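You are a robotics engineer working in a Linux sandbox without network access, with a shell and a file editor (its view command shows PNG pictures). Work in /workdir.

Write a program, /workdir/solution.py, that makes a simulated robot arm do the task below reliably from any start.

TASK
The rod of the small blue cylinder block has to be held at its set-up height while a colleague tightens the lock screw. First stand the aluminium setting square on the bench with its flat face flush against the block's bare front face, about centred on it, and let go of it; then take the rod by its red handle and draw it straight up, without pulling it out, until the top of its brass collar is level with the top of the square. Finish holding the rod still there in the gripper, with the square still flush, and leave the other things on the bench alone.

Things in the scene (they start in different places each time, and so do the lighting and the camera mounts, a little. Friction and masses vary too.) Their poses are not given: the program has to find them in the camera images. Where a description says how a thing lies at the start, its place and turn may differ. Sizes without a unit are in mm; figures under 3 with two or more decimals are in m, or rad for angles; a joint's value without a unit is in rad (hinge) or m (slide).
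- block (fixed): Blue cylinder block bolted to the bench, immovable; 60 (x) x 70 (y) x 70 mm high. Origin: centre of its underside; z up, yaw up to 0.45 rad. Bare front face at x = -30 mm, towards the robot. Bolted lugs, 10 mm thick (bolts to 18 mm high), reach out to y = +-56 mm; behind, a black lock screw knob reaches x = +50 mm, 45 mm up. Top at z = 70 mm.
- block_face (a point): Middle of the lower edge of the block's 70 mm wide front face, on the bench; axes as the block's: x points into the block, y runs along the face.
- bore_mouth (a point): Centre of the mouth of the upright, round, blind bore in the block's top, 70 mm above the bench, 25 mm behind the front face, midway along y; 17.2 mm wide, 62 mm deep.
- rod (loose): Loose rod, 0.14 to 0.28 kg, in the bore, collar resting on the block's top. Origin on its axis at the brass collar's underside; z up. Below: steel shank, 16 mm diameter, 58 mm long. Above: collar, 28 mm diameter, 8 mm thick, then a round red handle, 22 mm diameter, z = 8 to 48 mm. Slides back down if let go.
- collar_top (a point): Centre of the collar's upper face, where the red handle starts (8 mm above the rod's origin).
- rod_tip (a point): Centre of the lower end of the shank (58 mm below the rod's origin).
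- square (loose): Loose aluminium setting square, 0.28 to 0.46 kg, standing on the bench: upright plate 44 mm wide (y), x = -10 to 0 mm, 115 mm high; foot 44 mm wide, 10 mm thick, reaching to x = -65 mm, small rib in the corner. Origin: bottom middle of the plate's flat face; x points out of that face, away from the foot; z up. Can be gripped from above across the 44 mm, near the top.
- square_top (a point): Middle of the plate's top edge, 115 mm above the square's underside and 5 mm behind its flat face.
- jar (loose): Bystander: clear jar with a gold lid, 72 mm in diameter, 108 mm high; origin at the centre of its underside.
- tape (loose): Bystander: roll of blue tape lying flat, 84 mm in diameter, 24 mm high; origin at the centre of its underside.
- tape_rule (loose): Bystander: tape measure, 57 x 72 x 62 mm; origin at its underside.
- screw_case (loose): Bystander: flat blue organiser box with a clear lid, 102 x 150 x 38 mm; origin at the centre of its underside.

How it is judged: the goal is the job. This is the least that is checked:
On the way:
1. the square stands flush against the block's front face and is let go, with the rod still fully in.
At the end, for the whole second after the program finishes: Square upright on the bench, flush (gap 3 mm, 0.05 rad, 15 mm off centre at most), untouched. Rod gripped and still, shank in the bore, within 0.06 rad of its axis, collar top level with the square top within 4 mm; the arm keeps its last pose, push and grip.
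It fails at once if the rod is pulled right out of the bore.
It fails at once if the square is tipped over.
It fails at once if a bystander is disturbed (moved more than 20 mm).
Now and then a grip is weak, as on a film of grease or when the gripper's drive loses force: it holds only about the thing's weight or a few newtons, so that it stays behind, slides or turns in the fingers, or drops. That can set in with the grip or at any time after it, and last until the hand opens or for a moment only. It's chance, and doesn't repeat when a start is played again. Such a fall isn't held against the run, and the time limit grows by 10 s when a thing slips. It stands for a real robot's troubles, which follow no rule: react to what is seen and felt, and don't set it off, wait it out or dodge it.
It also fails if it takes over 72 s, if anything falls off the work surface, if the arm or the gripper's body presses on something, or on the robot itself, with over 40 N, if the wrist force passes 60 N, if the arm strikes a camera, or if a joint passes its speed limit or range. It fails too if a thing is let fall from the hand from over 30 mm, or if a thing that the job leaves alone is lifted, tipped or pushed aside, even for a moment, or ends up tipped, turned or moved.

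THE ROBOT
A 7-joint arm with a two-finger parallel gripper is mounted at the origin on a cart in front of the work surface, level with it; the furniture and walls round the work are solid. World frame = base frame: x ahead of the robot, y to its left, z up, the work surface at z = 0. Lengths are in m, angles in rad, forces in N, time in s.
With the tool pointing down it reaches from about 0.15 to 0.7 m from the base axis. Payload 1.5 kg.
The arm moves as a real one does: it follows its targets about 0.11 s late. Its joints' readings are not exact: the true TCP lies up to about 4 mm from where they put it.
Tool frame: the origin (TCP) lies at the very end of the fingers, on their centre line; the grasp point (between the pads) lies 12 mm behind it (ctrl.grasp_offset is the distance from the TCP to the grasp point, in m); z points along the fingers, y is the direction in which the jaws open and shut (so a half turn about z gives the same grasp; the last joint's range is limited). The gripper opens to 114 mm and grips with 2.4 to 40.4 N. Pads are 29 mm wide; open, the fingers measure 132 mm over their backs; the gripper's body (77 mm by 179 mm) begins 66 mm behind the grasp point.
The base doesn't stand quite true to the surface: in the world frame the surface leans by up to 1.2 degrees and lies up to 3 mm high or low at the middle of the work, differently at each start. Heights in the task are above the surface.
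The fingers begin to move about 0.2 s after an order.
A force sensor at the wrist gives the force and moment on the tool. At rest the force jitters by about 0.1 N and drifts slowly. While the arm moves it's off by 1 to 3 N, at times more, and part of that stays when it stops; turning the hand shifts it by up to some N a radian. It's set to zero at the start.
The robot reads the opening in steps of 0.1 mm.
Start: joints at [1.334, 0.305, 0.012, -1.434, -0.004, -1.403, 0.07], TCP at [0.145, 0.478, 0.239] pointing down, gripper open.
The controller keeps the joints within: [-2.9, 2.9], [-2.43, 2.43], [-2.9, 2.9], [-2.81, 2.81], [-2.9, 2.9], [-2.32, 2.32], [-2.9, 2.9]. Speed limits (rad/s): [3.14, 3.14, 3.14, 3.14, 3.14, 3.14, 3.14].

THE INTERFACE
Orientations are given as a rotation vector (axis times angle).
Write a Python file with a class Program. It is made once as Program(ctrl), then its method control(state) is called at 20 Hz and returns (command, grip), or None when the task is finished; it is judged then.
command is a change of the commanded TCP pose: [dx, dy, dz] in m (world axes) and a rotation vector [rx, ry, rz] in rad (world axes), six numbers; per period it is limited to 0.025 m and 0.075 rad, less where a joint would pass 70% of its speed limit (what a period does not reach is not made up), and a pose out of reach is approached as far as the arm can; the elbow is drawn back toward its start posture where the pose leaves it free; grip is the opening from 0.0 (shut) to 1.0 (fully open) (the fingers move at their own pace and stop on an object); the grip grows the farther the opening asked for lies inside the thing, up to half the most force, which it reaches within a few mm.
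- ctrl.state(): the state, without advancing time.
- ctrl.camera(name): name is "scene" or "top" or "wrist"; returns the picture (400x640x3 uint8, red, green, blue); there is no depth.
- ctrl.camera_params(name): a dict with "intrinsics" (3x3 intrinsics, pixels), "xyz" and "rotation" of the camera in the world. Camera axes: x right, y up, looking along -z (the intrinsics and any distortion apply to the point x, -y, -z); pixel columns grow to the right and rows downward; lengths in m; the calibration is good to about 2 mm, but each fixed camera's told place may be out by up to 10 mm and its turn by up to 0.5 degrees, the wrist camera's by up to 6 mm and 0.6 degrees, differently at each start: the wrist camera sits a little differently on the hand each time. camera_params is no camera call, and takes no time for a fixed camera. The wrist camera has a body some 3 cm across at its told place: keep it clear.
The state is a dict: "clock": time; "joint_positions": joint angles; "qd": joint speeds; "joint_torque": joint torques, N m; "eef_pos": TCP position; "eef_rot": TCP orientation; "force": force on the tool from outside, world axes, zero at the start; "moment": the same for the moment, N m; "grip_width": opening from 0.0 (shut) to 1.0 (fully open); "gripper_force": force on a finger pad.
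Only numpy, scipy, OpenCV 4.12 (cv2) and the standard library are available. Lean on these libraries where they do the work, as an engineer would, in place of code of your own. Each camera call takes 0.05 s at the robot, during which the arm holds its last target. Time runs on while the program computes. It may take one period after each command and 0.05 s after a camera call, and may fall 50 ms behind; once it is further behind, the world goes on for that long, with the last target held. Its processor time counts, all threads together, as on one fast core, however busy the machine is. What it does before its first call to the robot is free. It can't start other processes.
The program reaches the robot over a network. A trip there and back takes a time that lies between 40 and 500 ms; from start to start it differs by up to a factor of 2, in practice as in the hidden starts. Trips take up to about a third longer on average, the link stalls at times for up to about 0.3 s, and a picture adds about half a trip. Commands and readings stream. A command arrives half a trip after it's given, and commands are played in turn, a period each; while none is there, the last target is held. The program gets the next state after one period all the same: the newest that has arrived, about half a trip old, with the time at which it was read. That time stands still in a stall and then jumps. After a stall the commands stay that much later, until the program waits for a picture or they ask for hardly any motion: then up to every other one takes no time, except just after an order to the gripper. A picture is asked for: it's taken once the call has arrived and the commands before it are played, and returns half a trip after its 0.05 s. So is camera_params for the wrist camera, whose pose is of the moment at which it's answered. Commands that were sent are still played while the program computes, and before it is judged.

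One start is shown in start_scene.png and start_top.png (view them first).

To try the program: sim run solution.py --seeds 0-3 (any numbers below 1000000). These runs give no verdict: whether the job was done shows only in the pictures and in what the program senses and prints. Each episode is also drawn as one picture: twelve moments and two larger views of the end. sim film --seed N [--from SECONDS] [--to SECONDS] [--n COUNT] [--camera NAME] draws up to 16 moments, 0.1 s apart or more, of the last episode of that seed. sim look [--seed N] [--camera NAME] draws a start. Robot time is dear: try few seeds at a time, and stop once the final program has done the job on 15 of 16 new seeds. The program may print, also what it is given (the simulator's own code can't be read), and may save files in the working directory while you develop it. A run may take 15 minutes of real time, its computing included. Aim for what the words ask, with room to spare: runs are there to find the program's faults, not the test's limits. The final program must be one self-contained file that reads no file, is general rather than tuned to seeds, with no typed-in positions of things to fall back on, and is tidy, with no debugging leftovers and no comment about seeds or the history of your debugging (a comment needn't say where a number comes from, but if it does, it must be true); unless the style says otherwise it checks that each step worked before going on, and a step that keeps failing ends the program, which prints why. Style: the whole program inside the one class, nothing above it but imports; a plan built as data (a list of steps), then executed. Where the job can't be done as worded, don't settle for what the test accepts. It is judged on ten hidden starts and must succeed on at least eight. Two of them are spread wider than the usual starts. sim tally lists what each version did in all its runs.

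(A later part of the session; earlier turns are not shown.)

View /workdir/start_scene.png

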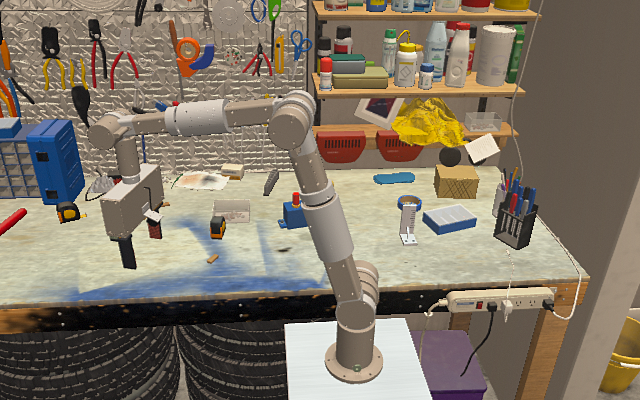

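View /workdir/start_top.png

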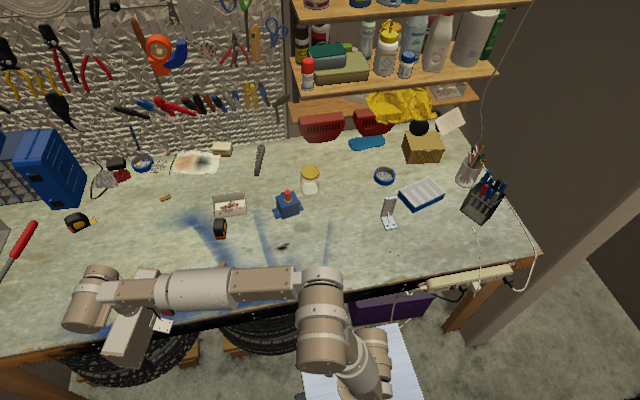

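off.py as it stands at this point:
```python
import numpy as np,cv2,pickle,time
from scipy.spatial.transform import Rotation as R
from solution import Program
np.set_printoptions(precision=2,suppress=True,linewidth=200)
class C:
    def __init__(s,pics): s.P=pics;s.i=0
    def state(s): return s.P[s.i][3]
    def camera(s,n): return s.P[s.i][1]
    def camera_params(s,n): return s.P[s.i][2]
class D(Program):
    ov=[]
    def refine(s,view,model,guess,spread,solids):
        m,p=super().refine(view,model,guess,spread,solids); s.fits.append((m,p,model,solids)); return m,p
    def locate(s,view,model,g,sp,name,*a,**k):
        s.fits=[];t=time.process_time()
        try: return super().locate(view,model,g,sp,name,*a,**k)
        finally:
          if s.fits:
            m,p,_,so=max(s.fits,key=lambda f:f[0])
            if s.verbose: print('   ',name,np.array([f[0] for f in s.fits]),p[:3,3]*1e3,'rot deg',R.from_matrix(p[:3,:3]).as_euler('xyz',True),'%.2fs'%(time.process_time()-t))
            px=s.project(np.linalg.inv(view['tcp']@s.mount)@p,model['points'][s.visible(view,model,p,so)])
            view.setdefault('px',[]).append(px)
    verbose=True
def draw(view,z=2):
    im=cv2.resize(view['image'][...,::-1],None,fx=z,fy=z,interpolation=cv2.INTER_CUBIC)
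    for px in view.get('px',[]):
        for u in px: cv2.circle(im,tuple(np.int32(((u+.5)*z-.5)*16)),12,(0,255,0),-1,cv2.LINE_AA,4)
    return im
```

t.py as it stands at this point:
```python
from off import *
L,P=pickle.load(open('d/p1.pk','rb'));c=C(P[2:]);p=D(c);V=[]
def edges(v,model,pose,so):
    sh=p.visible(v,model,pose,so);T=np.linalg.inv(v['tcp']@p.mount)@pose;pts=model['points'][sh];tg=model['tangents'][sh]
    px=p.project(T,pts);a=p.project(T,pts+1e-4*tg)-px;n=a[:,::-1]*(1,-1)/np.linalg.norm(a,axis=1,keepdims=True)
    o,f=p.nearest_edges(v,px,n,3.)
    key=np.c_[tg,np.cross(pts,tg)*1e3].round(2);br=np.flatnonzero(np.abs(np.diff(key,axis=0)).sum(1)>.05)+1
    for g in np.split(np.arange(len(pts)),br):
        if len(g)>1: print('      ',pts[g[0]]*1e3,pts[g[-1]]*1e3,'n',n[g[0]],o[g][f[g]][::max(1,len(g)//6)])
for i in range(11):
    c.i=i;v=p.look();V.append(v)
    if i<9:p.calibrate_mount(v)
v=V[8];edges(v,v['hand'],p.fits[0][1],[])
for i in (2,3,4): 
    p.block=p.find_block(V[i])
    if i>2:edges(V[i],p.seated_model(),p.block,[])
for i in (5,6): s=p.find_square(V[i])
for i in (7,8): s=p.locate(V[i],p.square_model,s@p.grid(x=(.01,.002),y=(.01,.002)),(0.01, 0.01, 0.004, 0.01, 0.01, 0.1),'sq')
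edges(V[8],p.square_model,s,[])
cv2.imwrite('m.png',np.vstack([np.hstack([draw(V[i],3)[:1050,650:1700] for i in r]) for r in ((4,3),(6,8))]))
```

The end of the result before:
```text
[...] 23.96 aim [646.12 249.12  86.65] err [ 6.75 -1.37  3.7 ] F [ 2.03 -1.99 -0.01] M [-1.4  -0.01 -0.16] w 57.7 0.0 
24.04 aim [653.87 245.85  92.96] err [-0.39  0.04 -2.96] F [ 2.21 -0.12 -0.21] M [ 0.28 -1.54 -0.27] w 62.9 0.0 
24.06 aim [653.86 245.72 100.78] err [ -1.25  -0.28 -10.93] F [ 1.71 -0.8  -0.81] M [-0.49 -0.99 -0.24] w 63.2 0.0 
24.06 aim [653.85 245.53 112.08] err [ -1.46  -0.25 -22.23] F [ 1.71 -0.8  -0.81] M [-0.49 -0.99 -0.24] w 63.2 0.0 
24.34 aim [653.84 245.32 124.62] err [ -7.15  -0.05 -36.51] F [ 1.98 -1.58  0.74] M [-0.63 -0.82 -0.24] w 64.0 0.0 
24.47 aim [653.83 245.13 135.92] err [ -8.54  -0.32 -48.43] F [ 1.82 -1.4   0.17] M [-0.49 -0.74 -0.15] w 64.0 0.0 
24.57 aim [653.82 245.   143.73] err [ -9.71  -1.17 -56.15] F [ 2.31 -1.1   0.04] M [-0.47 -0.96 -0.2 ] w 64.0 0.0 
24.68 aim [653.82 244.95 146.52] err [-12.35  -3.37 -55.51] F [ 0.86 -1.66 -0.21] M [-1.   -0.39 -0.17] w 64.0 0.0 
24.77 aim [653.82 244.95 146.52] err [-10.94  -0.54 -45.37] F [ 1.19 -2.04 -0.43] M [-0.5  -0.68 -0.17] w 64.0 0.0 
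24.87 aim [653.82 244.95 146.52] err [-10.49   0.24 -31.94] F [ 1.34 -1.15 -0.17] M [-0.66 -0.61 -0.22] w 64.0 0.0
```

```bash
cd /workdir; cat > t.py <<'E'
from off import *
import glob
D=pickle.load(open(glob.glob('d/r_2214*')[0],'rb'))
q0=None
for i,(st,aim,o) in enumerate(D['L']):
    if 16.5<st['clock']<25.6 and (i%3==0 or 23.7<st['clock']<24.1):
        Rm=aim[:3,:3]@np.diag([1,-1,-1])
        if q0 is None:q0=st['joint_positions'];t0=st['joint_torque'];print(q0)
        print('%.2f'%st['clock'],(st['eef_pos']-aim[:3,3])@Rm*1e3,'rot',(R.from_rotvec(st['eef_rot'])*R.from_matrix(aim[:3,:3]).inv()).as_rotvec()@Rm*1e3,'dq',(st['joint_positions']-q0)*1e3,'tau',st['joint_torque']-t0,(st['force']@Rm)[0].round(1))
E
python3 t.py
```

```text
[ 0.38  0.83  0.08 -0.96 -0.06 -1.35  0.87]
16.72 [-0.84  0.59 -0.06] rot [-0.1   0.12  1.33] dq [0. 0. 0. 0. 0. 0. 0.] tau [0. 0. 0. 0. 0. 0. 0.] 1.6
16.89 [-1.19  0.49 -0.08] rot [-0.08  0.18  0.7 ] dq [-0.28  0.02  0.09 -0.01 -0.01 -0.    0.41] tau [-0.05 -0.42  0.24 -0.22 -0.1   0.01 -0.01] 1.9
17.04 [-1.37  0.32 -0.1 ] rot [-0.25  0.08  0.55] dq [-1.45  0.01  1.89 -0.01 -1.55 -0.16  0.94] tau [-0.07 -0.18  0.25  0.07 -0.07 -0.02 -0.01] 1.8
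17.19 [-1.62  0.11 -0.05] rot [-0.55  0.41  0.55] dq [-2.89  0.02  4.13  0.28 -3.18 -1.    1.35] tau [-0.05  0.49  0.27  0.44 -0.07  0.01 -0.01] 1.8
17.33 [-1.45  0.28  0.46] rot [ 0.23 -0.33  0.51] dq [-4.26  0.    6.2   1.78 -4.78 -1.55  1.69] tau [-0.04  1.45  0.29  0.35 -0.06 -0.02 -0.01] 1.8
17.49 [-1.5   0.32  0.31] rot [ 0.12 -0.    0.48] dq [-5.66  0.91  8.42  3.22 -6.31 -2.5   2.05] tau [-0.12  0.93  0.27  0.4  -0.08  0.01 -0.  ] 1.8
17.64 [-1.8   0.37  0.05] rot [-0.17  0.8   0.02] dq [-6.84  1.84 10.49  4.45 -7.48 -3.63  2.9 ] tau [-0.21  0.92  0.21  0.44 -0.15  0.05 -0.02] 1.6
17.79 [-2.15  0.2  -0.03] rot [-1.04  1.7   0.38] dq [-7.96  2.6  12.4   5.79 -8.83 -5.58  2.91] tau [-0.32  0.9   0.14  0.46 -0.21  0.06 -0.02] 1.3
17.92 [-2.56 -0.41 -0.03] rot [-2.88  2.9   0.46] dq [ -9.     3.17  13.78   6.9  -10.17  -8.37   2.93] tau [-0.3   0.9   0.16  0.46 -0.2   0.33 -0.03] 1.3
18.07 [-2.93 -0.49 -0.16] rot [-3.13  3.97  0.28] dq [-10.21   3.83  15.59   7.94 -10.9   -9.74   3.21] tau [-0.52  0.88  0.06  0.78 -0.35  0.87 -0.03] 0.5
18.24 [-2.65  0.14 -0.38] rot [-2.09  4.31  0.68] dq [-11.02   4.63  17.69   9.08 -11.57  -9.62   3.47] tau [-0.97  0.81 -0.17  1.12 -0.58  1.13 -0.06] -0.4
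18.38 [-2.57  0.44 -0.47] rot [-1.71  4.73  0.85] dq [-11.69   5.23  19.2   10.11 -12.17 -10.1    3.69] tau [-1.36  0.76 -0.38  1.43 -0.79  1.39 -0.08] -1.2
18.76 [-1.98  1.02 -0.61] rot [-0.88  4.52  1.52] dq [-12.74   5.73  22.1   10.86 -14.    -9.76   4.26] tau [-2.29 -0.95 -0.9   0.96 -1.32  2.04 -0.07] -3.5
18.92 [-1.98  1.02 -0.61] rot [-0.9   4.55  1.42] dq [-12.9    5.72  22.47  10.87 -14.27  -9.83   4.5 ] tau [-2.31 -0.98 -0.9   0.91 -1.32  2.05 -0.08] -3.6
19.27 [-1.54  1.5  -0.68] rot [-0.14  4.11  1.32] dq [-13.12   5.76  23.83  10.83 -15.14  -8.97   5.48] tau [-2.31 -2.14 -0.9  -0.13 -1.33  2.04 -0.08] -3.5
19.40 [-1.11  1.49 -0.69] rot [-0.15  4.12  1.29] dq [-13.17   5.76  23.93  10.83 -15.23  -8.99   5.56] tau [-2.18 -2.61 -0.9  -0.42 -1.33  2.09 -0.08] -3.5
19.77 [-1.12  1.96 -0.72] rot [0.43 3.5  1.29] dq [-13.18   5.77  25.08  10.82 -16.19  -8.19   6.5 ] tau [-2.43 -3.36 -0.87 -1.22 -1.32  2.05 -0.07] -3.3
20.11 [-1.12  2.41 -0.74] rot [1.19 3.04 1.18] dq [-13.23   5.77  26.02  10.83 -16.77  -7.38   7.33] tau [-2.36 -4.54 -0.9  -2.26 -1.32  2.03 -0.08] -3.2
20.27 [-1.11  2.4  -0.29] rot [1.26 3.13 1.1 ] dq [-13.41   5.76  26.29  10.83 -16.85  -7.42   7.41] tau [-2.32 -4.51 -0.9  -2.27 -1.34  2.04 -0.08] -3.4
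20.40 [-1.11  2.4   0.16] rot [1.23 3.16 1.09] dq [-13.56   5.75  26.61  10.84 -17.09  -7.48   7.55] tau [-2.33 -4.57 -0.9  -2.37 -1.34  2.06 -0.08] -3.5
20.56 [-1.11  2.59  0.51] rot [1.74 3.04 1.09] dq [-13.8    5.73  27.29  10.55 -17.36  -6.8    7.84] tau [-2.43 -4.31 -0.95 -2.5  -1.37  2.06 -0.08] -3.5
20.70 [-1.12  2.87  0.75] rot [2.36 2.73 1.22] dq [-13.91   5.7   27.95   9.98 -17.71  -5.61   8.15] tau [-2.49 -4.08 -0.97 -2.61 -1.38  2.01 -0.08] -3.4
20.87 [-1.13  3.12  0.91] rot [2.98 2.43 1.33] dq [-14.07   5.69  28.65   9.22 -18.08  -4.25   8.48] tau [-2.56 -3.81 -1.01 -2.68 -1.4   1.97 -0.08] -3.5
21.02 [-1.14  3.3   1.08] rot [3.46 2.18 1.42] dq [-14.24   5.69  29.25   8.46 -18.43  -3.01   8.76] tau [-2.59 -3.54 -1.03 -2.73 -1.42  1.95 -0.08] -3.6
21.18 [-1.14  3.45  1.25] rot [3.86 1.97 1.48] dq [-14.39   5.68  29.77   7.73 -18.73  -1.87   9.02] tau [-2.64 -3.28 -1.05 -2.75 -1.43  1.91 -0.08] -3.5
21.31 [-1.15  3.56  1.46] rot [4.18 1.8  1.52] dq [-14.53   5.68  30.19   7.07 -18.99  -0.89   9.23] tau [-2.66 -3.06 -1.07 -2.77 -1.44  1.9  -0.08] -3.6
21.48 [-1.16  3.67  1.61] rot [4.52 1.61 1.57] dq [-14.68   5.68  30.67   6.27 -19.29   0.26   9.46] tau [-2.69 -2.75 -1.08 -2.79 -1.45  1.89 -0.09] -3.6
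21.60 [-1.16  3.75  1.83] rot [4.76 1.47 1.6 ] dq [-14.8    5.67  31.01   5.64 -19.52   1.13   9.64] tau [-2.71 -2.52 -1.09 -2.81 -1.46  1.87 -0.08] -3.5
21.76 [-1.17  3.83  1.98] rot [5.05 1.29 1.62] dq [-14.94   5.67  31.41   4.85 -19.78   2.24   9.85] tau [-2.73 -2.22 -1.11 -2.82 -1.46  1.87 -0.08] -3.6
21.89 [-1.18  3.89  2.2 ] rot [5.26 1.16 1.65] dq [-15.05   5.67  31.71   4.21 -19.99   3.1   10.02] tau [-2.75 -1.98 -1.11 -2.83 -1.47  1.87 -0.09] -3.5
22.07 [-1.18  3.96  2.33] rot [5.55 0.98 1.66] dq [-15.19   5.67  32.08   3.35 -20.24   4.27  10.23] tau [-2.77 -1.64 -1.13 -2.83 -1.47  1.85 -0.09] -3.5
22.15 [-1.18  3.99  2.62] rot [5.68 0.9  1.67] dq [-15.25   5.67  32.25   2.93 -20.36   4.82  10.33] tau [-2.78 -1.47 -1.12 -2.83 -1.48  1.85 -0.08] -3.7
22.38 [-1.19  4.07  2.7 ] rot [5.97 0.7  1.69] dq [-15.39   5.68  32.62   1.93 -20.62   6.15  10.55] tau [-2.79 -1.18 -1.13 -2.82 -1.48  1.85 -0.09] -3.6
22.52 [-1.19  4.07  3.1 ] rot [6.01 0.65 1.69] dq [-15.41   5.67  32.68   1.77 -20.68   6.37  10.59] tau [-2.8  -1.07 -1.13 -2.85 -1.48  1.86 -0.08] -3.6
22.66 [-1.19  4.11  3.35] rot [6.18 0.54 1.7 ] dq [-15.48   5.67  32.86   1.23 -20.8    7.09  10.7 ] tau [-2.8  -0.79 -1.14 -2.83 -1.49  1.86 -0.09] -3.7
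22.82 [-1.2   4.15  3.52] rot [6.4  0.39 1.7 ] dq [-15.58   5.67  33.1    0.46 -20.97   8.1   10.86] tau [-2.82 -0.45 -1.15 -2.84 -1.49  1.86 -0.09] -3.5
22.98 [-1.2   4.2   3.68] rot [6.61 0.24 1.7 ] dq [-15.67   5.67  33.32  -0.31 -21.13   9.13  11.01] tau [-2.83 -0.12 -1.15 -2.84 -1.5   1.86 -0.09] -3.8
23.11 [-1.21  4.23  3.9 ] rot [6.79 0.1  1.71] dq [-15.73   5.67  33.5   -0.96 -21.26   9.98  11.13] tau [-2.84  0.16 -1.15 -2.84 -1.5   1.86 -0.09] -3.7
23.26 [-1.21  4.27  3.78] rot [ 6.99 -0.04  1.71] dq [-15.8    5.67  33.67  -1.68 -21.4   10.95  11.27] tau [-2.84  0.49 -1.17 -2.84 -1.51  1.87 -0.09] -3.7
23.43 [-1.22  4.32  3.49] rot [ 7.22 -0.21  1.71] dq [-15.87   5.67  33.85  -2.48 -21.54  12.01  11.41] tau [-2.86  0.85 -1.17 -2.83 -1.51  1.87 -0.09] -3.6
23.56 [-1.22  4.36  3.26] rot [ 7.39 -0.34  1.71] dq [-15.92   5.67  33.98  -3.12 -21.63  12.85  11.51] tau [-2.87  1.15 -1.18 -2.83 -1.52  1.87 -0.09] -3.6
23.72 [-1.23  4.39  3.05] rot [ 7.54 -0.46  1.71] dq [-15.98   5.67  34.14  -3.7  -21.76  13.61  11.63] tau [-2.88  1.24 -1.17 -2.82 -1.52  1.87 -0.09] -3.8
23.77 [-1.23  4.4   3.03] rot [ 7.55 -0.47  1.71] dq [-16.01   5.67  34.2   -3.74 -21.81  13.66  11.66] tau [-2.88  1.22 -1.17 -2.83 -1.52  1.87 -0.09] -3.7
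23.81 [-0.54  4.42  3.09] rot [ 7.48 -2.77  4.25] dq [-15.98   5.63  34.32  -3.83 -23.75  15.1    9.67] tau [-2.93  1.21 -1.27 -2.71 -1.21  1.63 -0.09] -3.9
23.88 [6.99 4.82 4.59] rot [ 14.73 -20.19   7.4 ] dq [-19.44   4.93  33.21  -2.17 -31.78  29.53   4.05] tau [ 0.32  1.5  -1.14 -3.91  0.42 -0.22 -0.01] 3.3
23.91 [6.53 1.49 3.79] rot [  7.88 -14.83  -0.79] dq [-21.85   5.63  33.18  -2.94 -32.13  22.27   9.93] tau [ 0.32  1.72 -1.16 -4.55  0.75  0.04 -0.01] 2.9
23.96 [ 6.75 -1.37  3.7 ] rot [  4.16 -10.88  -5.11] dq [-24.87   5.39  32.73  -3.56 -31.07  17.29  10.72] tau [ 1.66  1.79 -0.66 -4.84  0.72  0.29 -0.02] 2.0
24.02 [-0.01  0.   -0.71] rot [-0.  0.  0.] dq [-25.74   5.47  32.6   -3.81 -29.6   25.03  10.66] tau [ 0.66  2.14 -0.75 -5.32  0.68 -0.25 -0.01] 2.2
24.04 [-0.39  0.04 -2.96] rot [-0.32  0.63  0.1 ] dq [-25.5    5.57  32.66  -4.07 -29.37  24.74  10.81] tau [ 0.78  2.21 -0.72 -5.44  0.72 -0.26 -0.01] 2.2
24.06 [-1.17 -0.29 -6.47] rot [-1.72  2.23  0.39] dq [-25.17   5.48  32.62  -4.62 -29.    23.11  10.78] tau [ 1.08  2.3  -0.7  -5.06  0.7  -0.03  0.  ] 1.7
24.06 [ -1.25  -0.28 -10.93] rot [-1.72  2.23  0.39] dq [-25.17   5.48  32.62  -4.62 -29.    23.11  10.78] tau [ 1.08  2.3  -0.7  -5.06  0.7  -0.03  0.  ] 1.7
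24.06 [ -1.35  -0.27 -16.28] rot [-1.72  2.23  0.39] dq [-25.17   5.48  32.62  -4.62 -29.    23.11  10.78] tau [ 1.08  2.3  -0.7  -5.06  0.7  -0.03  0.  ] 1.7
24.06 [ -1.46  -0.25 -22.23] rot [-1.72  2.23  0.39] dq [-25.17   5.48  32.62  -4.62 -29.    23.11  10.78] tau [ 1.08  2.3  -0.7  -5.06  0.7  -0.03  0.  ] 1.7
24.32 [ -6.75   0.13 -30.19] rot [-7.44  9.46  5.09] dq [-20.11   5.4   32.57  -9.35 -27.12  18.73  11.05] tau [ 2.44  3.62 -0.24 -5.18  0.68  0.05 -0.01] 2.1
24.47 [ -8.54  -0.32 -48.43] rot [-10.31  12.78   5.85] dq [-19.32   5.91  32.66 -10.22 -26.5   15.78  11.06] tau [ 2.    2.93  0.12 -4.86  0.68  0.01  0.  ] 1.8
24.60 [-10.63  -2.01 -57.97] rot [-16.54  18.5    6.29] dq [-19.11   6.03  33.13  -9.08 -26.37   6.28  11.04] tau [ 1.92 -4.21  0.58 -0.56  0.62  0.05  0.  ] 1.7
24.77 [-10.94  -0.54 -45.37] rot [-16.3   20.88   6.95] dq [-19.06   0.52  37.22  17.58 -26.4  -27.38  11.06] tau [ 0.96 -8.87  0.53 -0.79  0.01  0.02 -0.04] 1.2
24.91 [ -0.73  -0.22 -22.51] rot [-4.3   2.76  0.77] dq [-19.1  -11.36  41.09  48.44 -28.55 -65.44  11.06] tau [-0.04 -7.13  0.68 -1.34  0.09  0.02 -0.09] 1.2
25.34 [-0.56 -3.22 -3.48] rot [-12.06  -2.62   6.63] dq [ -21.55  -23.56   46.99   86.45  -31.54 -112.81   10.25] tau [-0.01 -7.07  0.63 -0.98  0.06  0.02 -0.12] 1.6
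25.50 [-0.37 -3.57 -3.6 ] rot [-12.9   -2.92   7.03] dq [ -22.14  -23.52   47.37   87.29  -31.54 -113.43   10.19] tau [-0.15 -7.18  0.6  -0.91  0.34  0.03 -0.1 ] 1.9
```

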